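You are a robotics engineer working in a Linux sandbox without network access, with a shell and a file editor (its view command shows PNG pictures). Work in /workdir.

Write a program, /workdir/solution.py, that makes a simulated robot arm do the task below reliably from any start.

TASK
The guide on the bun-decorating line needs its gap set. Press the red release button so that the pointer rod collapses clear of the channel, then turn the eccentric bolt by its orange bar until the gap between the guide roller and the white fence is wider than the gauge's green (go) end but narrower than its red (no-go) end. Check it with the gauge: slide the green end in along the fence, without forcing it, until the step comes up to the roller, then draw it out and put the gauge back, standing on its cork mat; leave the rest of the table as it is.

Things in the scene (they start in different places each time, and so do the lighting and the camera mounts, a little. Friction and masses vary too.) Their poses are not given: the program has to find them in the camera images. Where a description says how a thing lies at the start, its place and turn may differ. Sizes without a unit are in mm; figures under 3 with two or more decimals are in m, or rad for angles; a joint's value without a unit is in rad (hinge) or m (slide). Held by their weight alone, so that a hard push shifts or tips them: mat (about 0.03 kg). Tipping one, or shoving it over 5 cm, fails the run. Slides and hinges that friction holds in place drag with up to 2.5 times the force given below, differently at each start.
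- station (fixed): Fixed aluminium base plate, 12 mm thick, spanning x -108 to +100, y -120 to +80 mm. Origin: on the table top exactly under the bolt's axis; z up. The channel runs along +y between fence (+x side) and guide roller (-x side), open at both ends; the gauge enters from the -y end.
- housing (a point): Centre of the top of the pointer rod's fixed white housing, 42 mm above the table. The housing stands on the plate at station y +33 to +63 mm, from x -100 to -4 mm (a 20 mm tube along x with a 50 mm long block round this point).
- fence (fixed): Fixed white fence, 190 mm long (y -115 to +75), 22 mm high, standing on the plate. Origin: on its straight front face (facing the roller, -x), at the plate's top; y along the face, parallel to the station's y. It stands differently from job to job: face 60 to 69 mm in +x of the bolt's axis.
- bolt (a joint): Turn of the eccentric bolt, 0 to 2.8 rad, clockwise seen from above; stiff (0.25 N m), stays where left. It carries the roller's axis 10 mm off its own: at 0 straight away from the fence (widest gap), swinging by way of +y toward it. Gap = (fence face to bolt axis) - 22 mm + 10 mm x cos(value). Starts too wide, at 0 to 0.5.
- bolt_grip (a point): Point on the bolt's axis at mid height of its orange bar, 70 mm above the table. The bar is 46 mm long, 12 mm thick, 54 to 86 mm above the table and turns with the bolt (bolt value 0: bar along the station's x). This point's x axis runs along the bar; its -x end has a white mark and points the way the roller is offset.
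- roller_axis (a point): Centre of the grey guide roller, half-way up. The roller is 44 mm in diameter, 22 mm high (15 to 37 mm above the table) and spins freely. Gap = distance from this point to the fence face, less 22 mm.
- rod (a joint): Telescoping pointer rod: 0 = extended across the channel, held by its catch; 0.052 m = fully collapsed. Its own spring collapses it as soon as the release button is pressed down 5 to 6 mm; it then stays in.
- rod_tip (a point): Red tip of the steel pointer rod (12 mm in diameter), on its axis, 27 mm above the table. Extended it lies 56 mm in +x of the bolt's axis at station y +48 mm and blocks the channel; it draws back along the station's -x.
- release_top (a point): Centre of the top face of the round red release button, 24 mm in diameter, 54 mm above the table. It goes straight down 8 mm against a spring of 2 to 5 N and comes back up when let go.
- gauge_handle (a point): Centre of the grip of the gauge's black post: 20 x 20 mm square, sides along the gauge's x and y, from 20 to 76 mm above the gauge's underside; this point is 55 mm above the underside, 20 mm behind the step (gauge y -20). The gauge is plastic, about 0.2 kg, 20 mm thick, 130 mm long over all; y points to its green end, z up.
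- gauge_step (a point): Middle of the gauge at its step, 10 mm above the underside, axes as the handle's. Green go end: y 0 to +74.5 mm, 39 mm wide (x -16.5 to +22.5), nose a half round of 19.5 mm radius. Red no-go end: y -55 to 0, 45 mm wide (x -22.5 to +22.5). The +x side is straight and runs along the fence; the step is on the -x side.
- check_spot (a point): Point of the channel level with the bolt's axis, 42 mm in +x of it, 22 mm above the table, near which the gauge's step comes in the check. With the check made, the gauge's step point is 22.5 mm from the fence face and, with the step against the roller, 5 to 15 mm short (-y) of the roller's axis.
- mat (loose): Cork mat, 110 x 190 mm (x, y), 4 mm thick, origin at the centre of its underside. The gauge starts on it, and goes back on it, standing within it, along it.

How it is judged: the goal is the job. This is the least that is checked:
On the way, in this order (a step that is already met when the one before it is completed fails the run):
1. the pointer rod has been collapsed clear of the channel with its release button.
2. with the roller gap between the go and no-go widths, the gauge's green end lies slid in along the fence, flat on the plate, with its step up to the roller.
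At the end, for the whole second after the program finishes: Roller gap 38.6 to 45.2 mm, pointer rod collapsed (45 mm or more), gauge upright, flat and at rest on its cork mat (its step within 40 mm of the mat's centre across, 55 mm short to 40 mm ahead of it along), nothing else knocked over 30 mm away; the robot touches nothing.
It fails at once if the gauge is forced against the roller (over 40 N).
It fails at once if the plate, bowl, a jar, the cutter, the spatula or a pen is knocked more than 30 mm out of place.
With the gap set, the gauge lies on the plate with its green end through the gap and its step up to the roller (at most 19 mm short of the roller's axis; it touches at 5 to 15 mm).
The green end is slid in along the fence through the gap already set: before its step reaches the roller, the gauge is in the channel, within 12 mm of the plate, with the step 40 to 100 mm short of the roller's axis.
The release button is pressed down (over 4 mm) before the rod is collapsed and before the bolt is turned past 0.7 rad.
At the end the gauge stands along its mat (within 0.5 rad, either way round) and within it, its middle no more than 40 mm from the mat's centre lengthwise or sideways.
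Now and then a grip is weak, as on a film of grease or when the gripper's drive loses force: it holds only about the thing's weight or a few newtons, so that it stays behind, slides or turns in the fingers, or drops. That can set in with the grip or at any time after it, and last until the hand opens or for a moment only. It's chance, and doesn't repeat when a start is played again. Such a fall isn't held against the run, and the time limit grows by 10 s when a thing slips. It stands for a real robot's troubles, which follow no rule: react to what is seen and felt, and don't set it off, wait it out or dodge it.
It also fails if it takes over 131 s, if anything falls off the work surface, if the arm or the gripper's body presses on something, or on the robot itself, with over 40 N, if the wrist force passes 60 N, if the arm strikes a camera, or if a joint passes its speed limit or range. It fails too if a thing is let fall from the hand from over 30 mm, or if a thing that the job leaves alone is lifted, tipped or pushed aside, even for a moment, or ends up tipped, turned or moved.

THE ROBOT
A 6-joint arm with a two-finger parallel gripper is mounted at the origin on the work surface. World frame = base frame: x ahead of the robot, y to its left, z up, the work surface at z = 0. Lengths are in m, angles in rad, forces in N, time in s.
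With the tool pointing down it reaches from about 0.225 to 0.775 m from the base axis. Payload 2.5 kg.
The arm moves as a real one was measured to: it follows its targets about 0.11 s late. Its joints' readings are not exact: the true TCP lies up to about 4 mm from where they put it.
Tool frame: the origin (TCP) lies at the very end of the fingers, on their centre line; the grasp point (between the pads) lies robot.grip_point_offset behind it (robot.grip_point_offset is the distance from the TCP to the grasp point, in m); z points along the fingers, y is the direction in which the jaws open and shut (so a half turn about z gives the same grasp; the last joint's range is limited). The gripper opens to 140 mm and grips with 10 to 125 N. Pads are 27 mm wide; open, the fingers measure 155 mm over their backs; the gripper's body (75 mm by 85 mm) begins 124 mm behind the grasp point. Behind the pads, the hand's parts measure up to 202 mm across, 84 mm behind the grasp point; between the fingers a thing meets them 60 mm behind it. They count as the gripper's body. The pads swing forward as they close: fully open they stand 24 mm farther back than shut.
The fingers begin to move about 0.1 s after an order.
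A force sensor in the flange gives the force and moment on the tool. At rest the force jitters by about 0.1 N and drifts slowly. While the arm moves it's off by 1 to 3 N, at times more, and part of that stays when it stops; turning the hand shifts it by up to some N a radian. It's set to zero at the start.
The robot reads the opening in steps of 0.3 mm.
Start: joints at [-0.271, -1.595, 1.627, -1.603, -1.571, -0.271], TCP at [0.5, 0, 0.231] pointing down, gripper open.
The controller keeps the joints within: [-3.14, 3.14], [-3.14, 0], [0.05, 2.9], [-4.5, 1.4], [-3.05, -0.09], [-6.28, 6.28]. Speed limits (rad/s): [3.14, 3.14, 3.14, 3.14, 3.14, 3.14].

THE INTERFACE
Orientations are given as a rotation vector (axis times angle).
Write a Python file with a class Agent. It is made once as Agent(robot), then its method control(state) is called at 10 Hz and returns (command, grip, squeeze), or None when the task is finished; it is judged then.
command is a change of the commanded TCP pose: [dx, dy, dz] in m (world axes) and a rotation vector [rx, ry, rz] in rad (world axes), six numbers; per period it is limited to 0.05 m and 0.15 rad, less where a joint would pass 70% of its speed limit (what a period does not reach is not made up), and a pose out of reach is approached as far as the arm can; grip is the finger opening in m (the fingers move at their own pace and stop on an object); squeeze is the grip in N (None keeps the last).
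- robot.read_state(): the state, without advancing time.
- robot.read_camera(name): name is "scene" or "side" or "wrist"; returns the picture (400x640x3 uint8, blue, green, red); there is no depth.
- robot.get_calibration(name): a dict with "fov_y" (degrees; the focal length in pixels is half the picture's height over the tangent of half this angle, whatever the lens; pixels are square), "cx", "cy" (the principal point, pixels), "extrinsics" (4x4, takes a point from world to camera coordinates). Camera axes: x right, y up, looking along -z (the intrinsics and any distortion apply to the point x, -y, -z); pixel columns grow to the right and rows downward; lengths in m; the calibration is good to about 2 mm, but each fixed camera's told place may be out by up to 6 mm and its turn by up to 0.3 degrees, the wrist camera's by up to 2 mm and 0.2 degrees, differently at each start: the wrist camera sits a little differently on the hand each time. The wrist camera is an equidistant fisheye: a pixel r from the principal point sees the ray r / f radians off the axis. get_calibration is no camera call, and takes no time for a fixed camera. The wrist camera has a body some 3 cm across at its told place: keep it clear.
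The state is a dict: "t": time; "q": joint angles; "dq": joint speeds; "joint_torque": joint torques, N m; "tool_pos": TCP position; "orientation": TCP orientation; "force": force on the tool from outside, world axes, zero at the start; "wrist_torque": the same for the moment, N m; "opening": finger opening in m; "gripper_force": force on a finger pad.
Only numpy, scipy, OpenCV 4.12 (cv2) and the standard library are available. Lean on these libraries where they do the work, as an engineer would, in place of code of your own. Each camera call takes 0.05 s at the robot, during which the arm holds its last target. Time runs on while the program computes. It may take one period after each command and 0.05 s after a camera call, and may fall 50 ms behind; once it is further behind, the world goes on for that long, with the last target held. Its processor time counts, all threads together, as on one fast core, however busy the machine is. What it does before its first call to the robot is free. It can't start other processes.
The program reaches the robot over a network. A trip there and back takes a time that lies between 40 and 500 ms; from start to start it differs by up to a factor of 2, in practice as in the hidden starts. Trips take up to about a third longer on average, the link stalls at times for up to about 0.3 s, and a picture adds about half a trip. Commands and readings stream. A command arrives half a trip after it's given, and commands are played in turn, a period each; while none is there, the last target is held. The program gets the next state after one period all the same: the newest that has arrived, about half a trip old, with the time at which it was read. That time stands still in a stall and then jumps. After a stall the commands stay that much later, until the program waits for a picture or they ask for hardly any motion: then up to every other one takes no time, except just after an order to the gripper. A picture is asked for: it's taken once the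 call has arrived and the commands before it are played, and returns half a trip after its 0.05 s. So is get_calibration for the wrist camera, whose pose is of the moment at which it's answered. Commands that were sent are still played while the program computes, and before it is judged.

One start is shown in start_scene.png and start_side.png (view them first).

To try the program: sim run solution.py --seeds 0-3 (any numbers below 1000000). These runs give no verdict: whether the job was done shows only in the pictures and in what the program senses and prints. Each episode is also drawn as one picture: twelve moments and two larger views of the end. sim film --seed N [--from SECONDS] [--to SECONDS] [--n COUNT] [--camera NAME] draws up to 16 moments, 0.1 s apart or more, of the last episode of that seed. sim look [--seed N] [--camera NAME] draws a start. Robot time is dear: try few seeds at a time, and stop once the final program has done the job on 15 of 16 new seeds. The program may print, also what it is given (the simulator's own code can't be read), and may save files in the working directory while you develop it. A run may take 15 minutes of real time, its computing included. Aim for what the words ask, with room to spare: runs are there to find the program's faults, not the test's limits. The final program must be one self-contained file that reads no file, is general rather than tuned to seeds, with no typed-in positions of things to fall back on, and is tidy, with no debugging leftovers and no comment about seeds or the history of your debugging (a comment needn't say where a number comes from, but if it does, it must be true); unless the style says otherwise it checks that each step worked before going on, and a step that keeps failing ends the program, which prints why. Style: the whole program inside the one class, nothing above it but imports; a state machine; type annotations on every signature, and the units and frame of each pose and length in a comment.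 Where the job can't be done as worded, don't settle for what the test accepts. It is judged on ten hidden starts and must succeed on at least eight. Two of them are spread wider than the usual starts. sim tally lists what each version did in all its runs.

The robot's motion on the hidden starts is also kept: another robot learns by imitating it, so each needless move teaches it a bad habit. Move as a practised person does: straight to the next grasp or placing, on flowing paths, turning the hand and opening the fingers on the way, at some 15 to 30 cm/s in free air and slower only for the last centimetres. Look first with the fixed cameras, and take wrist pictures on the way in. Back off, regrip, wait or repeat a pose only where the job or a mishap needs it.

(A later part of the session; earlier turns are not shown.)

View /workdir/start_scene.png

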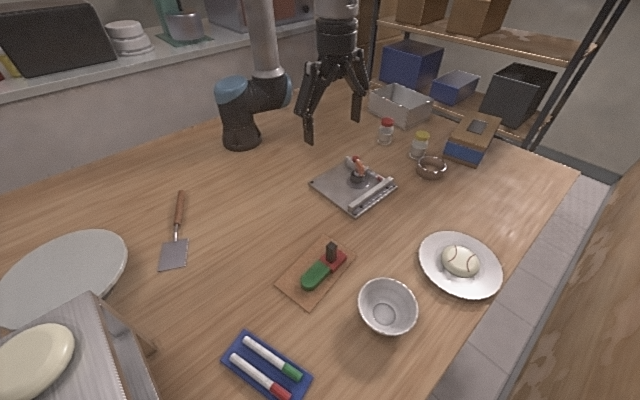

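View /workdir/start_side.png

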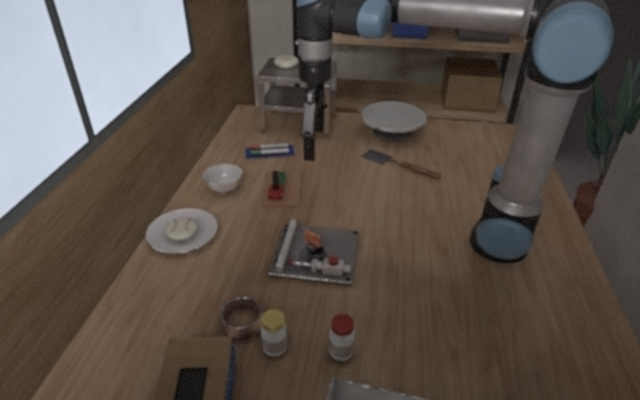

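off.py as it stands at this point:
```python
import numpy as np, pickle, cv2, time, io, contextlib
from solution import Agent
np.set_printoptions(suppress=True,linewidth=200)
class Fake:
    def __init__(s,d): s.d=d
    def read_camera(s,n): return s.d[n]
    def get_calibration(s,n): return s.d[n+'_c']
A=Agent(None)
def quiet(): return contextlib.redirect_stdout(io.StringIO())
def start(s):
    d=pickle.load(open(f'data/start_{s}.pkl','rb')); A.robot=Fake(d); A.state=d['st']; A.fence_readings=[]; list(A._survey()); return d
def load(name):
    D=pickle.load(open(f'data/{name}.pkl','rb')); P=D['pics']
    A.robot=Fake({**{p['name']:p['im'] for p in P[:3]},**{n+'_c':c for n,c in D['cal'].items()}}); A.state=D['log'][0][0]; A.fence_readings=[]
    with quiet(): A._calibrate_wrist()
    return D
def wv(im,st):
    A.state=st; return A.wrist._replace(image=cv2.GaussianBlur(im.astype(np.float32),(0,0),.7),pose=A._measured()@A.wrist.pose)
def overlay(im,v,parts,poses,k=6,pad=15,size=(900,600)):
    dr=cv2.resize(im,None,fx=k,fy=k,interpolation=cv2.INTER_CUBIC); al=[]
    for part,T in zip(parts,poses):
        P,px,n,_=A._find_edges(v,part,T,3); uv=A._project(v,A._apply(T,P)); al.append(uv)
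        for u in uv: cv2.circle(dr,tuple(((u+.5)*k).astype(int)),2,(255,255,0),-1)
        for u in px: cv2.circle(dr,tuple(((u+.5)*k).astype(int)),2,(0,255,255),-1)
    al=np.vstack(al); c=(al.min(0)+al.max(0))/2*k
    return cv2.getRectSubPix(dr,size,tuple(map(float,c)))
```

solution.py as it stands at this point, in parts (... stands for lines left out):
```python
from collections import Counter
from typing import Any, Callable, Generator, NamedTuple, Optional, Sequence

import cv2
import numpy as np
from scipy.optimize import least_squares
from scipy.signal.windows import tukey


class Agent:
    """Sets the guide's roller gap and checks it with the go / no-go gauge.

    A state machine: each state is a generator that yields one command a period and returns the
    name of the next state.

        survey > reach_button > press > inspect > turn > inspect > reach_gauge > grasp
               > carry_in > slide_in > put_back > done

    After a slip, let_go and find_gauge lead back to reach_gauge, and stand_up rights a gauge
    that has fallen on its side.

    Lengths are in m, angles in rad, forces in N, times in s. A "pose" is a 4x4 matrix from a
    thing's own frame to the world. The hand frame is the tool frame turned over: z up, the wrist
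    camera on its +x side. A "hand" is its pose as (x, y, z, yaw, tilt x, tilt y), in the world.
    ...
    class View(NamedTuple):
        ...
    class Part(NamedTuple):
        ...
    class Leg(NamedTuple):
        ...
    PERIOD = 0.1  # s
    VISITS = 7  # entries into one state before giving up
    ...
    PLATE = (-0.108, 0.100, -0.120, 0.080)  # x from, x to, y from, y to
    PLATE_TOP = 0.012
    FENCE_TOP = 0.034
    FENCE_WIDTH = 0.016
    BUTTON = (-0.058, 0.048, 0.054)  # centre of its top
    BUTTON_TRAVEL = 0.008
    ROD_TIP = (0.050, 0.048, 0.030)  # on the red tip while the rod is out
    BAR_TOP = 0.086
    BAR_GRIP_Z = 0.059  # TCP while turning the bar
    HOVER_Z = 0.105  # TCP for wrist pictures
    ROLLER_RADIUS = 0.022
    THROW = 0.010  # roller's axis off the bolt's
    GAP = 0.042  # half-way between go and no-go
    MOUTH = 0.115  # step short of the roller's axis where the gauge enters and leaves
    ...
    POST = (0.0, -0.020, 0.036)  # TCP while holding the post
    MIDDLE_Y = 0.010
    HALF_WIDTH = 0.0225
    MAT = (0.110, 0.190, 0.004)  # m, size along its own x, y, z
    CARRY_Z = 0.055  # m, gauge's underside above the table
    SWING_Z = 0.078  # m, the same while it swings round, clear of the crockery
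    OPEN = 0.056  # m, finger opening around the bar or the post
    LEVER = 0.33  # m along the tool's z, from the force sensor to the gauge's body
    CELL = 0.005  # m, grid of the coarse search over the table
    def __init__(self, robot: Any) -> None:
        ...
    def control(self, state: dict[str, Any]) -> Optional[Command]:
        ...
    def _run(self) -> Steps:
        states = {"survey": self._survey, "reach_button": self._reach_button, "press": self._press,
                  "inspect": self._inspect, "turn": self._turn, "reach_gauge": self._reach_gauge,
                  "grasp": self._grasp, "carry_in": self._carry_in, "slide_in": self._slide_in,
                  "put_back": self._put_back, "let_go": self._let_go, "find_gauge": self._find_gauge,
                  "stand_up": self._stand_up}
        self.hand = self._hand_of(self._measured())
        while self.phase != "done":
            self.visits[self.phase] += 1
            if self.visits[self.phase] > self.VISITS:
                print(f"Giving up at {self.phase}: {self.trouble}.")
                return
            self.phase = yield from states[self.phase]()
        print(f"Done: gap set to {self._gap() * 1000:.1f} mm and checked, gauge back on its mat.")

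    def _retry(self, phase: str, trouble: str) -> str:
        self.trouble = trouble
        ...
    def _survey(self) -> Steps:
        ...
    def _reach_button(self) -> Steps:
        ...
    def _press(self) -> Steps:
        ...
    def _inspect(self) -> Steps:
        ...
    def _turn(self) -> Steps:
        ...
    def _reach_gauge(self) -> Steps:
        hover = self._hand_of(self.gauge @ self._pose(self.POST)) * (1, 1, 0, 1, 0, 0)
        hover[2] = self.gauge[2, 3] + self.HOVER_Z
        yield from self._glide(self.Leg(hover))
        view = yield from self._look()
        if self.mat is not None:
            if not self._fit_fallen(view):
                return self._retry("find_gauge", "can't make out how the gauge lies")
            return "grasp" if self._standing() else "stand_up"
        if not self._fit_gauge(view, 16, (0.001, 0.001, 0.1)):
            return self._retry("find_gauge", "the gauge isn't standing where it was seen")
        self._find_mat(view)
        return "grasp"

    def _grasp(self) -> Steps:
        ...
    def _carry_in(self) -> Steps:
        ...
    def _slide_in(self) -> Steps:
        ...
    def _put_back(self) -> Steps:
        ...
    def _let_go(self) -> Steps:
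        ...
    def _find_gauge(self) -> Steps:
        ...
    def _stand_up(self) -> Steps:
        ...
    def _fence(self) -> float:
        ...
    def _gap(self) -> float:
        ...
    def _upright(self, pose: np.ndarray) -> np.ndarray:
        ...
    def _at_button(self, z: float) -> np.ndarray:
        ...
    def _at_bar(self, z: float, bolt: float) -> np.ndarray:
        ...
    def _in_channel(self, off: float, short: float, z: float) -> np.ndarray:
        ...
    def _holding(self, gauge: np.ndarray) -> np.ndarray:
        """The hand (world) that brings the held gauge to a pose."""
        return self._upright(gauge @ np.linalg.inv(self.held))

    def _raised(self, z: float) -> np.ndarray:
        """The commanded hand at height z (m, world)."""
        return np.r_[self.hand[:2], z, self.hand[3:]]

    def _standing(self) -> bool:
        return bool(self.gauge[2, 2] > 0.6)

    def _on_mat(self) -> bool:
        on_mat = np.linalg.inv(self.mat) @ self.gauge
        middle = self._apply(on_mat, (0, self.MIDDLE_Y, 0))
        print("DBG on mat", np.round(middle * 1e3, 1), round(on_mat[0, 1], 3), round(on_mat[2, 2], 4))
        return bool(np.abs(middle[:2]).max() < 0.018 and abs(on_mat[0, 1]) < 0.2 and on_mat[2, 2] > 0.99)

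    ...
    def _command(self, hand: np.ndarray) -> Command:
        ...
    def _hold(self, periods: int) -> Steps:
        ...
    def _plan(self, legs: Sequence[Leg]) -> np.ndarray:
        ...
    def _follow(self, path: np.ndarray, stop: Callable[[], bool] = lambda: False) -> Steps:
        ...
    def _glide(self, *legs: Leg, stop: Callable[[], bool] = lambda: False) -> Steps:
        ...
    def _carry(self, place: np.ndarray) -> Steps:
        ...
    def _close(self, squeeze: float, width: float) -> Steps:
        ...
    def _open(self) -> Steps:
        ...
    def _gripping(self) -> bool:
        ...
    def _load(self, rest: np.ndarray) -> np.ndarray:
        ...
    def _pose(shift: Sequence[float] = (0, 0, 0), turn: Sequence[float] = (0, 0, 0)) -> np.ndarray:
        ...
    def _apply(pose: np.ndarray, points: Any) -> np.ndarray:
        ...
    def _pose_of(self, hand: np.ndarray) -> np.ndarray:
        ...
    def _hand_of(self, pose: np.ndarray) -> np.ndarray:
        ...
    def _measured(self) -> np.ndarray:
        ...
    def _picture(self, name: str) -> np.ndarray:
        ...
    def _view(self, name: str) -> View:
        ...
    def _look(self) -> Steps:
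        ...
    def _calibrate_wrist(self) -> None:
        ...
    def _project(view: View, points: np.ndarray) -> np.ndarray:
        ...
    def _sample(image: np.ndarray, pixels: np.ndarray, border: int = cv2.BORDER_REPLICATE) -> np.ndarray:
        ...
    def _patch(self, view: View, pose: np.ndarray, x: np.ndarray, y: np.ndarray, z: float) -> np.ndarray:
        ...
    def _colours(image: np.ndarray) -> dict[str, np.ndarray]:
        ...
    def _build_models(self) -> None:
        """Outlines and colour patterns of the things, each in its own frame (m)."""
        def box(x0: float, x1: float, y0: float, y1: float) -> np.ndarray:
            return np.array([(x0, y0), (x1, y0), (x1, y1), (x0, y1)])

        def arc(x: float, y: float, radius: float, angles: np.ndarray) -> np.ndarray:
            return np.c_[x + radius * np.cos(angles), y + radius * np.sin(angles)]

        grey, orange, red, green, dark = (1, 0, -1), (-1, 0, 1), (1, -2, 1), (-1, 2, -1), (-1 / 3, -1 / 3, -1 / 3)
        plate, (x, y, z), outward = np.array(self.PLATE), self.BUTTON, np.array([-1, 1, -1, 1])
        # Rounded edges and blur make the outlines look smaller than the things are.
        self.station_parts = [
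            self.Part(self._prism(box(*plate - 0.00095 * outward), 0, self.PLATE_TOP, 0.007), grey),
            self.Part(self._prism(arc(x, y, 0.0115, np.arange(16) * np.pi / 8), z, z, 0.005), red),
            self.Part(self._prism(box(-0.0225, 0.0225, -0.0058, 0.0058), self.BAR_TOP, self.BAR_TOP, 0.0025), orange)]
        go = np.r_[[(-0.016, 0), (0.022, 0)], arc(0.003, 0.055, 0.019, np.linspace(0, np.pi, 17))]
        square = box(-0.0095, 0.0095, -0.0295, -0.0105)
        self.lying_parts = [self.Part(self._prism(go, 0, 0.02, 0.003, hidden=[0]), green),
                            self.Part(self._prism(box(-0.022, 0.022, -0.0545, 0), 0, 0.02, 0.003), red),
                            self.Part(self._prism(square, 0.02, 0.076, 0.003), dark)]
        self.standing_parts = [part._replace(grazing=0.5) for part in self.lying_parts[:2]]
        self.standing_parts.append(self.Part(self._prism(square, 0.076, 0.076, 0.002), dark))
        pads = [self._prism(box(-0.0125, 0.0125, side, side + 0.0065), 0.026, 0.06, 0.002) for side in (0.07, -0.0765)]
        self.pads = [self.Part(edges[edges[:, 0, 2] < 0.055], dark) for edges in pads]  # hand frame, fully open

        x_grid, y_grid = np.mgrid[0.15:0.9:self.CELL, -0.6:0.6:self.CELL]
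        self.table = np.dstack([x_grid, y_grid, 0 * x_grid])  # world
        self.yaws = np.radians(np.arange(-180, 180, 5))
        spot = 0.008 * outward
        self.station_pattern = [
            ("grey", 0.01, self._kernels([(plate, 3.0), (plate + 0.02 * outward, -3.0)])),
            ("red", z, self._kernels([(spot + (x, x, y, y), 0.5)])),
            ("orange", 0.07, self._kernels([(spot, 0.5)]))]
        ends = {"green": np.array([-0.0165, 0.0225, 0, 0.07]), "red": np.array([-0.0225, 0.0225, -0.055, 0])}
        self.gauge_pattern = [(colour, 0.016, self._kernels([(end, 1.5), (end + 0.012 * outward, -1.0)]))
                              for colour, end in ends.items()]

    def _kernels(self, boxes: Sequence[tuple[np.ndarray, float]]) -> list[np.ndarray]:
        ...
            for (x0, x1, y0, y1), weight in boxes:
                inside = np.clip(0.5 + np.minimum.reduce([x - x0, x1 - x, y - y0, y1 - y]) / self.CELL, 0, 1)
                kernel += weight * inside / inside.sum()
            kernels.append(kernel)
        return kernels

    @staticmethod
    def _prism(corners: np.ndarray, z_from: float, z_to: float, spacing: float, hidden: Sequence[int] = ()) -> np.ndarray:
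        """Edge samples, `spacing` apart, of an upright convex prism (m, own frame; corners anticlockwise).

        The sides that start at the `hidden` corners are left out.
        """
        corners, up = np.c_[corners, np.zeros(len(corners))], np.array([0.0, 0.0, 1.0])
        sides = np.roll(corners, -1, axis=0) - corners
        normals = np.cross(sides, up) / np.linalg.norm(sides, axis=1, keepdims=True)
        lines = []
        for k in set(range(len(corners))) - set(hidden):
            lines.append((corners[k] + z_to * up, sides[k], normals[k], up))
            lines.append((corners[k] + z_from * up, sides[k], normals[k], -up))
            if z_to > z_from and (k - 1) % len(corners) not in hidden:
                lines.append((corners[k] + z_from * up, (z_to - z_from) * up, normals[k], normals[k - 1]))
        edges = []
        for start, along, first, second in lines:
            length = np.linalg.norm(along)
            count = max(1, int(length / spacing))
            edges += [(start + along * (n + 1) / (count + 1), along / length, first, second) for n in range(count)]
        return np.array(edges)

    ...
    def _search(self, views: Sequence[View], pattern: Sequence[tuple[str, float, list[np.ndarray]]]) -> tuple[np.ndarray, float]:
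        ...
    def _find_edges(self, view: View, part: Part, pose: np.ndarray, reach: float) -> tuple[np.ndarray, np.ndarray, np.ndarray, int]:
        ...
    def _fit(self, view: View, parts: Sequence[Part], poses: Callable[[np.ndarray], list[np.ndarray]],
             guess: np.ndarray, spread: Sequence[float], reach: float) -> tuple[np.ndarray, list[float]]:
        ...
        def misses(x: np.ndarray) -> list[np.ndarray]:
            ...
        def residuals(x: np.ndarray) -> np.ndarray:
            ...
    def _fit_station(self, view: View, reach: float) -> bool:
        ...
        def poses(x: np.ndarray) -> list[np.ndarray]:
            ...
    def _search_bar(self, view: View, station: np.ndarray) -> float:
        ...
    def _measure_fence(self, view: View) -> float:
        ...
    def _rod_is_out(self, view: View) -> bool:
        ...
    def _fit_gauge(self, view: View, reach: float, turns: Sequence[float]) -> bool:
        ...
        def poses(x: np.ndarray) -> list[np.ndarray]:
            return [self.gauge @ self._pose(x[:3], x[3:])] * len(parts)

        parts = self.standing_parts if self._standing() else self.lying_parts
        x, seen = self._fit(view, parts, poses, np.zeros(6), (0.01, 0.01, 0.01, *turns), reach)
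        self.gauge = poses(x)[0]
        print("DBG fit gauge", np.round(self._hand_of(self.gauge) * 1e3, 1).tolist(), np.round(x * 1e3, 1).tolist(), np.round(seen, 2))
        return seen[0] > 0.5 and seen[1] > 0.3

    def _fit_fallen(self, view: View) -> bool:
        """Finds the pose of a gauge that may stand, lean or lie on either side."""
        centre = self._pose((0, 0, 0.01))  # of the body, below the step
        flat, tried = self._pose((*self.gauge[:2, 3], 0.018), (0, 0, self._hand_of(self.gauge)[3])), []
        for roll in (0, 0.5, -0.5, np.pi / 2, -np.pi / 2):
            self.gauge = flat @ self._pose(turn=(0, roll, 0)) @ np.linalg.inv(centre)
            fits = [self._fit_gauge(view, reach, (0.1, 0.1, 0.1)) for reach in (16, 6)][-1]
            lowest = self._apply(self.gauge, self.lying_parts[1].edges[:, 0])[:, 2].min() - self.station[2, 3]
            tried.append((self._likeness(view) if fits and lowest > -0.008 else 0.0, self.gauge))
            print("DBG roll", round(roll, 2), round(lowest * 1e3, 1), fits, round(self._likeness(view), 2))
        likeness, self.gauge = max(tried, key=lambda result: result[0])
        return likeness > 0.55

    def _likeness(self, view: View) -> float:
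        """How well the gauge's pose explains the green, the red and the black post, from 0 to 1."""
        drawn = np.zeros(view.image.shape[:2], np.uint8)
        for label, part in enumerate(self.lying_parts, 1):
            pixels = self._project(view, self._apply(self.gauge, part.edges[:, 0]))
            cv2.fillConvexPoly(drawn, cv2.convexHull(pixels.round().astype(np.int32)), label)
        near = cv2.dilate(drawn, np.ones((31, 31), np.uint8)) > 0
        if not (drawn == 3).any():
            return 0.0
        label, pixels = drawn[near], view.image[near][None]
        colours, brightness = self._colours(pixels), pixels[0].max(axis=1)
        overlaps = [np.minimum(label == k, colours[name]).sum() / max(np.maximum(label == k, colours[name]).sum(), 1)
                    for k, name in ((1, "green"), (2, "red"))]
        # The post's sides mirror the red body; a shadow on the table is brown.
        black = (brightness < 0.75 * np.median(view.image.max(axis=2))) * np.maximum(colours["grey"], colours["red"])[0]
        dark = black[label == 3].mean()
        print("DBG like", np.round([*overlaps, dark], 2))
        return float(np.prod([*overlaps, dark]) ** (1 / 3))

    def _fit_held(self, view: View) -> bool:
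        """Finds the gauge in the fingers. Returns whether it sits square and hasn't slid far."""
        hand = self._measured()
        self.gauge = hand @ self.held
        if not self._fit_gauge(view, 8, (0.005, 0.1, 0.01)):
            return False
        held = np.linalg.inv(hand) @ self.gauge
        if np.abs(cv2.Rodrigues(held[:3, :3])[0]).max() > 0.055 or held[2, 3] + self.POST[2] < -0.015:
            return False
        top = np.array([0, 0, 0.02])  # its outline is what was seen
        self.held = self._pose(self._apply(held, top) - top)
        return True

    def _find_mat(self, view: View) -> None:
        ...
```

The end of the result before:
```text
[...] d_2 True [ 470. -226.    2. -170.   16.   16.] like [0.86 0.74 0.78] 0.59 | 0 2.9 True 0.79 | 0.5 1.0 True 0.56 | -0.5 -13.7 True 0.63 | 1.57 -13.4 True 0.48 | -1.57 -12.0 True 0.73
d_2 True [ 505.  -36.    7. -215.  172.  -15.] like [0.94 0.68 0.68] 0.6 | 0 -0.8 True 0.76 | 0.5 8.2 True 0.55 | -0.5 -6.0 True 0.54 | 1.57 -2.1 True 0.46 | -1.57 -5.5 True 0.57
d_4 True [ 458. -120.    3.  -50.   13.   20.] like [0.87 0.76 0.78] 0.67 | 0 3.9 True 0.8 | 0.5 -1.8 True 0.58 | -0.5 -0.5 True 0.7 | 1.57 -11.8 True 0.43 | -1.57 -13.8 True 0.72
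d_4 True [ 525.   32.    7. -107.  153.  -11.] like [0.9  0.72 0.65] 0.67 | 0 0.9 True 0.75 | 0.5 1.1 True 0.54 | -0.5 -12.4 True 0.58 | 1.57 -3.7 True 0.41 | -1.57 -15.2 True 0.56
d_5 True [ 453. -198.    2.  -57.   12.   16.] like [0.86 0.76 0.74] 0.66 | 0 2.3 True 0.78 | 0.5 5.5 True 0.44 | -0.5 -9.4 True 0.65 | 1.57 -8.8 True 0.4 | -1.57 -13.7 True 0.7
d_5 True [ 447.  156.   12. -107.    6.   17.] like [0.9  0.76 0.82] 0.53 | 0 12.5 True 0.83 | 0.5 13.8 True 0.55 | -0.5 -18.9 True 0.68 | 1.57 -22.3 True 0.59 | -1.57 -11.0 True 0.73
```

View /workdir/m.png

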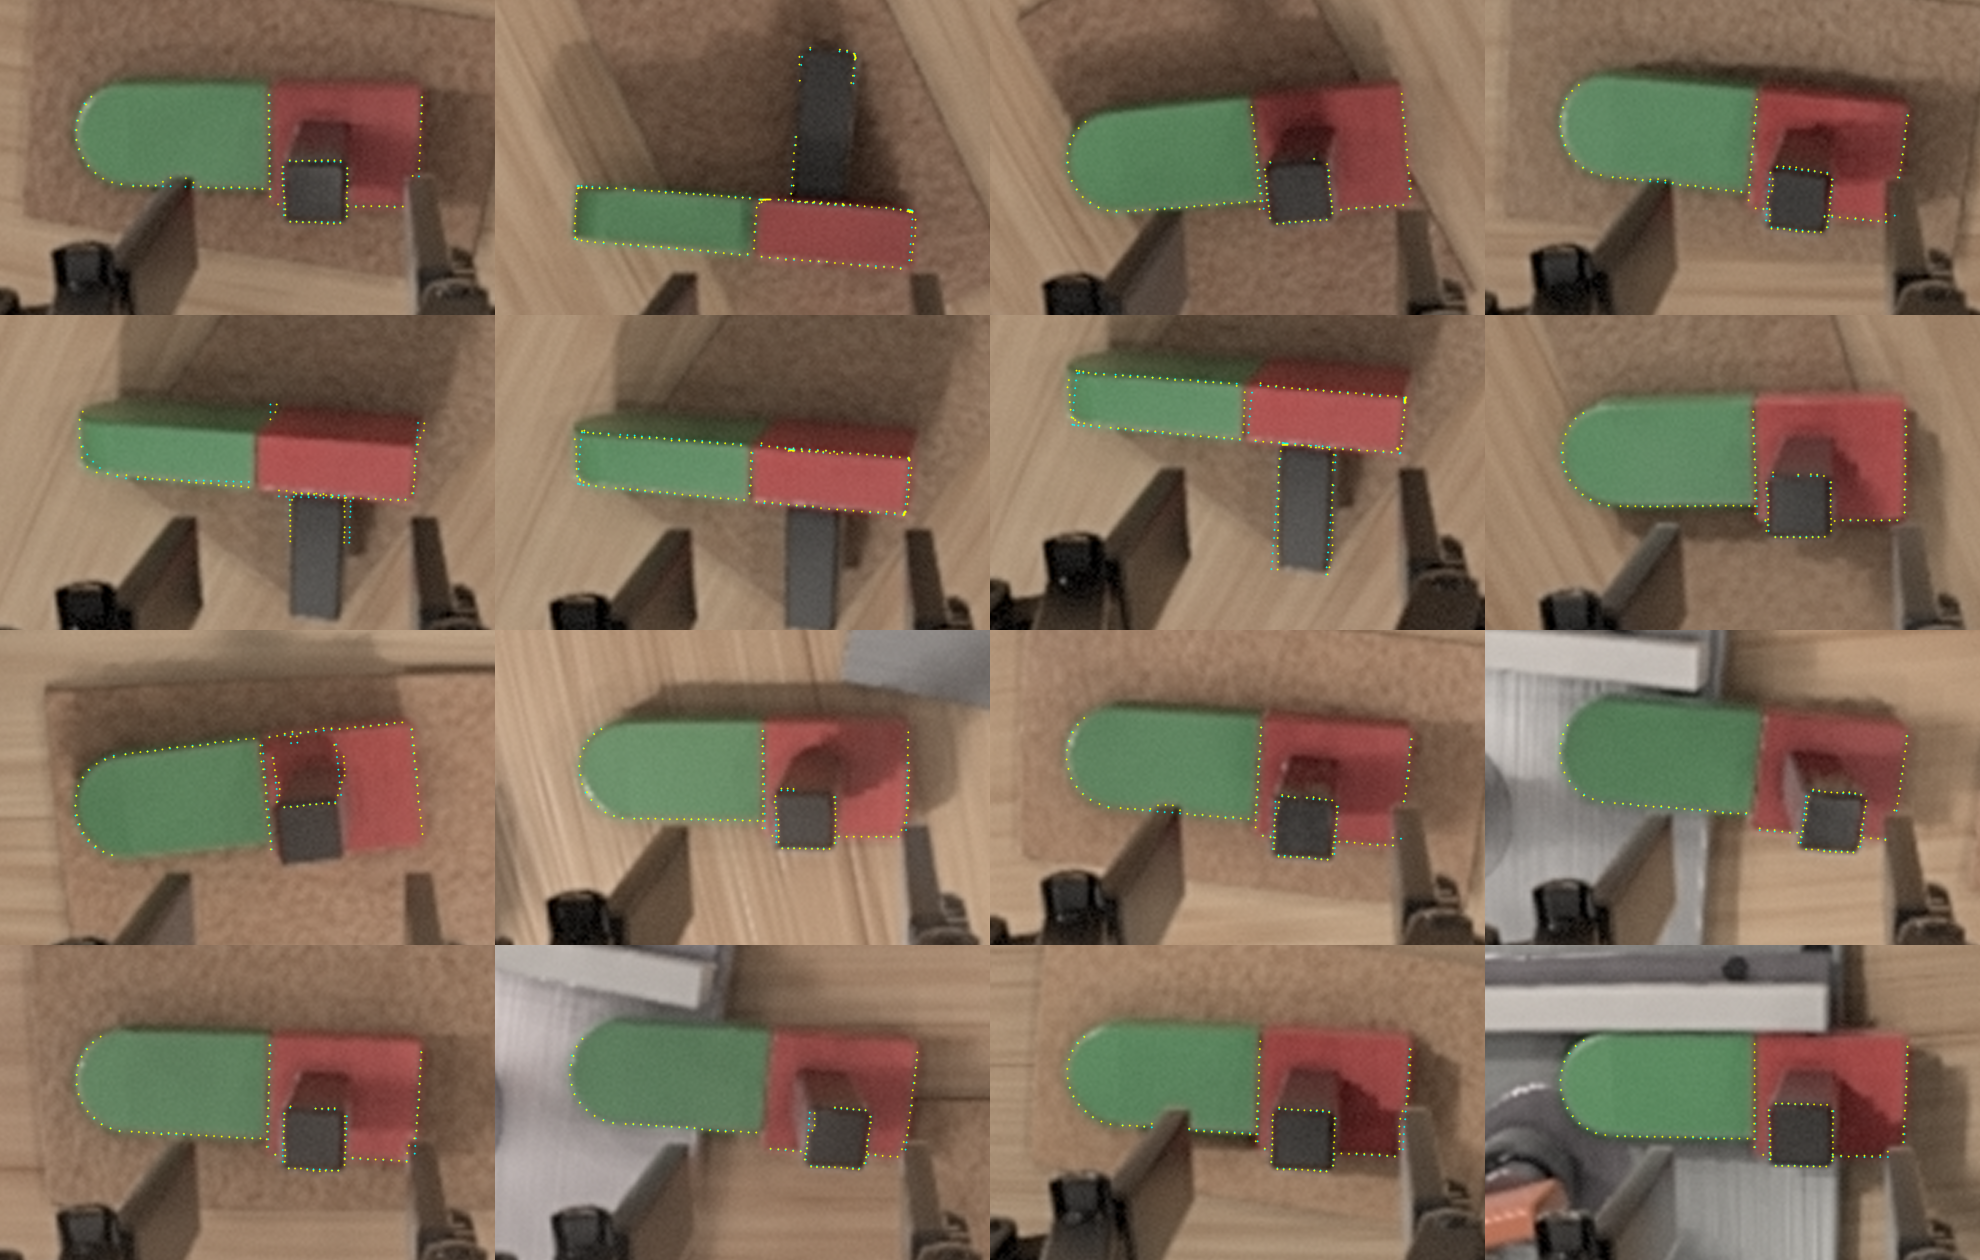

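```bash
cd /workdir; python3 - <<'E'
s=open('solution.py').read()
def rep(a,b):
    global s
    assert s.count(a)==1,(a,s.count(a)); s=s.replace(a,b)
rep("import least_squares\n","import least_squares, minimize\n")
a=s.index("        square = box(-0.0095"); b=s.index("        pads = [self._prism")
s=s[:a]+'''        no_go, post = box(-0.022, 0.022, -0.0545, 0), box(-0.0095, 0.0095, -0.0295, -0.0105)
        self.gauge_parts = [self.Part(self._prism(go, 0, 0.02, 0.003), green, 0.5),
                            self.Part(self._prism(no_go, 0, 0.02, 0.003), red, 0.5),
                            self.Part(self._prism(post, 0.076, 0.076, 0.002), dark)]
        self.gauge_corners = [np.array([(*corner, z) for corner in corners for z in heights])
                              for corners, heights in ((go, (0, 0.02)), (no_go, (0, 0.02)), (post, (0.02, 0.076)))]
'''+s[b:]
rep('''            return [self.gauge @ self._pose(x[:3], x[3:])] * len(parts)

        parts = self.standing_parts if self._standing() else self.lying_parts
        x, seen = self._fit(view, parts,''','''            return [self.gauge @ self._pose(x[:3], x[3:])] * len(self.gauge_parts)

        x, seen = self._fit(view, self.gauge_parts,''')
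rep('''spacing: float, hidden: Sequence[int] = ()) -> np.ndarray:
        """Edge samples, `spacing` apart, of an upright convex prism (m, own frame; corners anticlockwise).

        The sides that start at the `hidden` corners are left out.
        """''','''spacing: float) -> np.ndarray:
        """Edge samples, `spacing` apart, of an upright convex prism (m, own frame; corners anticlockwise)."""''')
rep("for k in set(range(len(corners))) - set(hidden):","for k in range(len(corners)):")
rep("if z_to > z_from and (k - 1) % len(corners) not in hidden:","if z_to > z_from:")
rep('''    def _standing(self) -> bool:
        return bool(self.gauge[2, 2] > 0.6)

''','')
a=s.index("    def _fit_fallen"); b=s.index("    def _fit_held")
s=s[:a]+'''    def _fit_fallen(self, view: View) -> bool:
        """Finds how a gauge rests, standing, leaning or on either side, by matching coloured regions."""
        middle = self._pose((0, 0, 0.01))  # of the body, below the step
        start, corners = self._hand_of(self.gauge), np.vstack(self.gauge_corners)
        size = np.array([240, 180])  # pixels
        origin = np.round(self._project(view, self.gauge[:3, 3]) - (size - 1) / 2)
        crop = cv2.getRectSubPix(view.image[..., 0], size, origin + (size - 1) / 2)
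        crop = self._sample(view.image, origin + np.dstack(np.meshgrid(*map(np.arange, size))))
        colours = self._colours(crop)
        # The post's sides mirror the red body, whereas a shadow on the table is brown.
        black = (crop.max(axis=2) < 0.75 * np.median(view.image[..., 2])) * np.maximum(colours["grey"], 0.6 * colours["red"])

        def resting(x: np.ndarray) -> np.ndarray:
            """The pose for x, y (m), yaw, pitch and roll (rad), its lowest corner level with the mat."""
            pose = self._pose_of(np.r_[x[:2], 0, x[2], 0, 0]) @ self._pose(turn=(x[3], 0, 0)) @ self._pose(turn=(0, x[4], 0))
            pose = pose @ np.linalg.inv(middle)
            pose[2, 3] += self.mat[2, 3] - self._apply(pose, corners)[:, 2].min()
            return pose

        def mismatch(x: np.ndarray) -> float:
            pose, drawn = resting(x), np.zeros(black.shape, np.uint8)
            for label, points in enumerate(self.gauge_corners, 1):
                pixels = self._project(view, self._apply(pose, points)) - origin
                cv2.fillConvexPoly(drawn, cv2.convexHull(np.int32(8 * pixels)), label, shift=3)
            match = black[drawn == 3].sum() / max(np.sum(drawn == 3), 1)
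            for label, name in ((1, "green"), (2, "red")):
                inside = colours[name][drawn == label]
                match *= inside.sum() / (colours[name].sum() + inside.size - inside.sum() + 1)
            return 1 - match ** (1 / 3)

        results = []
        for roll in (0, 0.6, -0.6, 1.68, -1.68):
            guess = np.r_[start[[0, 1, 3]], 0, roll]
            simplex = guess + np.r_[np.zeros((1, 5)), np.diag([0.008, 0.008, 0.12, 0.1, 0.15])]
            results.append(minimize(mismatch, guess, method="Nelder-Mead", options={"initial_simplex": simplex, "maxfev": 150}))
            print("DBG roll", roll, np.round(results[-1].x[3:], 2), round(1 - results[-1].fun, 2))
        best = min(results, key=lambda result: result.fun)
        self.gauge = resting(best.x)
        return best.fun < 0.4

'''+s[b:]
rep("        crop = cv2.getRectSubPix(view.image[..., 0], size, origin + (size - 1) / 2)\n","")
rep('''            if not self._fit_fallen(view):
                return self._retry("find_gauge", "can't make out how the gauge lies")
            return "grasp" if self._standing() else "stand_up"
        if not self._fit_gauge(view, 16, (0.001, 0.001, 0.1)):
            return self._retry("find_gauge", "the gauge isn't standing where it was seen")
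        self._find_mat(view)
''','''            self.hand = self._hand_of(self._measured())
            if not self._fit_fallen(view):
                return self._retry("find_gauge", "can't make out how the gauge lies")
            if self.gauge[2, 2] < 0.6:
                return "stand_up"
        reach, tilt = (16, 0.001) if self.mat is None else (8, 0.15)
        if not self._fit_gauge(view, reach, (tilt, tilt, 0.1)):
            return self._retry("find_gauge", "the gauge's outline doesn't fit")
        if self.mat is None:
            self._find_mat(view)
''')
open('solution.py','w').write(s)
E
cat > fallen.py <<'E'
from off import *
import sys
o=[]
for n in sys.argv[1:]:
    D=load(n)
    for p in D['pics']:
        if p['phase']=='reach_gauge':
            A.station=p['station']; A.gauge=p['gauge']; A.mat=A._pose((0,0,A.station[2,3]+.004)); v=wv(p['im'],p['st']); f=io.StringIO()
            with contextlib.redirect_stdout(f):
                t=time.time(); ok=A._fit_fallen(v); t=time.time()-t
                if A.gauge[2,2]>.6: ok=ok,A._fit_gauge(v,8,(.15,.15,.1))
            L=f.getvalue().splitlines()
            print(n,ok,np.round(A._hand_of(A.gauge)*1e3),round(t,2),'|',' | '.join(l[9:] for l in L if 'roll' in l))
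            dr=cv2.resize(p['im'],None,fx=3,fy=3,interpolation=cv2.INTER_CUBIC)
            for c in A.gauge_corners: cv2.polylines(dr,[cv2.convexHull(np.int32((A._project(v,A._apply(A.gauge,c))+.5)*3))],True,(0,255,255))
            o.append(cv2.getRectSubPix(dr,(480,340),tuple(A._project(v,A._apply(A.gauge,(0,.01,.02)))*3)))
while len(o)%4: o.append(o[0]*0)
cv2.imwrite('m.png',np.vstack([np.hstack(o[i:i+4]) for i in range(0,len(o),4)]))
E
python3 fallen.py e_3 e_7 e_1 d_2 d_4 d_5| cut -c1-230
```

View /workdir/m.png

```text
e_3 (np.True_, True) [ 488. -266.    4.  156.    5.   18.] 0.37 | 0 [0.01 0.07] 0.78 | 0.6 [0.01 0.07] 0.78 | -0.6 [0.   0.05] 0.78 | 1.68 [-0.01  0.15] 0.7 | -1.68 [ 0.07 -1.82] 0.64
e_3 True [  516.  -220.    28. -2079.  1562.  -871.] 0.37 | 0 [0.01 1.58] 0.62 | 0.6 [0.09 1.77] 0.76 | -0.6 [ 0.  -0.6] 0.0 | 1.68 [0.   1.79] 0.86 | -1.68 [ 0.   -1.68] 0.0
e_3 (np.True_, True) [  481.  -258.     3. -1967.    25.    -5.] 0.38 | 0 [0.02 0.04] 0.78 | 0.6 [0.   0.03] 0.78 | -0.6 [0.01 0.05] 0.78 | 1.68 [-0.    0.04] 0.78 | -1.68 [ 0.12 -1.9 ] 0.61
e_7 (np.True_, True) [ 511. -242.    3. -110.   14.   23.] 0.35 | 0 [0.   0.05] 0.78 | 0.6 [-0.    0.04] 0.78 | -0.6 [-0.    0.04] 0.78 | 1.68 [0.05 1.47] 0.26 | -1.68 [ 0.06 -1.85] 0.65
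e_7 True [  541.  -200.    24. -1070. -1336.  -690.] 0.4 | 0 [ 0.06 -0.33] 0.6 | 0.6 [0.08 0.26] 0.4 | -0.6 [ 0.12 -1.12] 0.7 | 1.68 [-0.    1.75] 0.4 | -1.68 [-0.02 -1.5 ] 0.74
e_7 True [  541.  -201.    24. -1084. -1350.  -698.] 0.36 | 0 [ 0.06 -0.32] 0.61 | 0.6 [0.06 0.27] 0.41 | -0.6 [ 0.07 -1.19] 0.72 | 1.68 [-0.01  1.75] 0.4 | -1.68 [-0.01 -1.52] 0.74
e_7 True [  541.  -200.    24. -1070. -1347.  -692.] 0.38 | 0 [ 0.06 -0.32] 0.6 | 0.6 [0.07 0.27] 0.4 | -0.6 [ 0.04 -1.14] 0.73 | 1.68 [-0.01  1.75] 0.4 | -1.68 [-0.03 -1.51] 0.74
e_7 (np.True_, True) [ 533. -232.    3. 1158.   -8.    9.] 0.41 | 0 [0.01 0.01] 0.8 | 0.6 [0.02 0.03] 0.8 | -0.6 [0.   0.03] 0.79 | 1.68 [0.01 0.04] 0.8 | -1.68 [ 0.01 -1.95] 0.65
e_1 (np.True_, True) [  382.  -359.     4. -3038.     8.   -16.] 0.37 | 0 [0.03 0.05] 0.73 | 0.6 [0.02 0.05] 0.73 | -0.6 [0.   0.05] 0.73 | 1.68 [0.05 0.04] 0.72 | -1.68 [ 0.11 -1.87] 0.55
e_1 (np.True_, True) [  567.  -184.    -2. -1757.    17.   -11.] 0.32 | 0 [0.   0.07] 0.71 | 0.6 [0.01 0.07] 0.7 | -0.6 [-0.    0.08] 0.69 | 1.68 [0.79 0.76] 0.47 | -1.68 [ 0.11 -1.84] 0.57
d_2 (np.True_, True) [ 470. -226.    2. -170.   16.   16.] 0.35 | 0 [0.   0.07] 0.76 | 0.6 [0.   0.06] 0.76 | -0.6 [-0.    0.06] 0.76 | 1.68 [0.07 1.53] 0.25 | -1.68 [ 0.1  -1.77] 0.62
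d_2 (np.True_, True) [ 505.  -36.    7. -216.  174.  -15.] 0.35 | 0 [0.11 0.08] 0.74 | 0.6 [0.1  0.06] 0.74 | -0.6 [0.1  0.07] 0.74 | 1.68 [0.1  0.07] 0.74 | -1.68 [ 0.04 -1.78] 0.58
d_4 (np.True_, True) [ 458. -120.    3.  -50.   12.   20.] 0.35 | 0 [0.01 0.06] 0.77 | 0.6 [0.01 0.06] 0.77 | -0.6 [0.02 0.06] 0.76 | 1.68 [-0.01 -0.02] 0.72 | -1.68 [ 0.05 -1.84] 0.62
d_4 (np.True_, True) [ 525.   32.    8. -108.  154.  -11.] 0.32 | 0 [0.08 0.06] 0.75 | 0.6 [0.1  0.07] 0.74 | -0.6 [ 0.05 -0.48] 0.58 | 1.68 [0.16 0.05] 0.71 | -1.68 [ 0.01 -1.86] 0.6
d_5 (np.True_, True) [ 453. -198.    2.  -57.   12.   16.] 0.34 | 0 [0.06 0.1 ] 0.74 | 0.6 [0.01 0.06] 0.76 | -0.6 [0.01 0.07] 0.76 | 1.68 [0.   1.68] 0.0 | -1.68 [ 0.09 -1.84] 0.61
d_5 (np.True_, True) [ 447.  156.   12. -106.    6.   16.] 0.38 | 0 [0.05 0.03] 0.79 | 0.6 [0.04 0.91] 0.58 | -0.6 [ 0.04 -0.47] 0.67 | 1.68 [0.13 1.27] 0.54 | -1.68 [-0.   -1.94] 0.67
```

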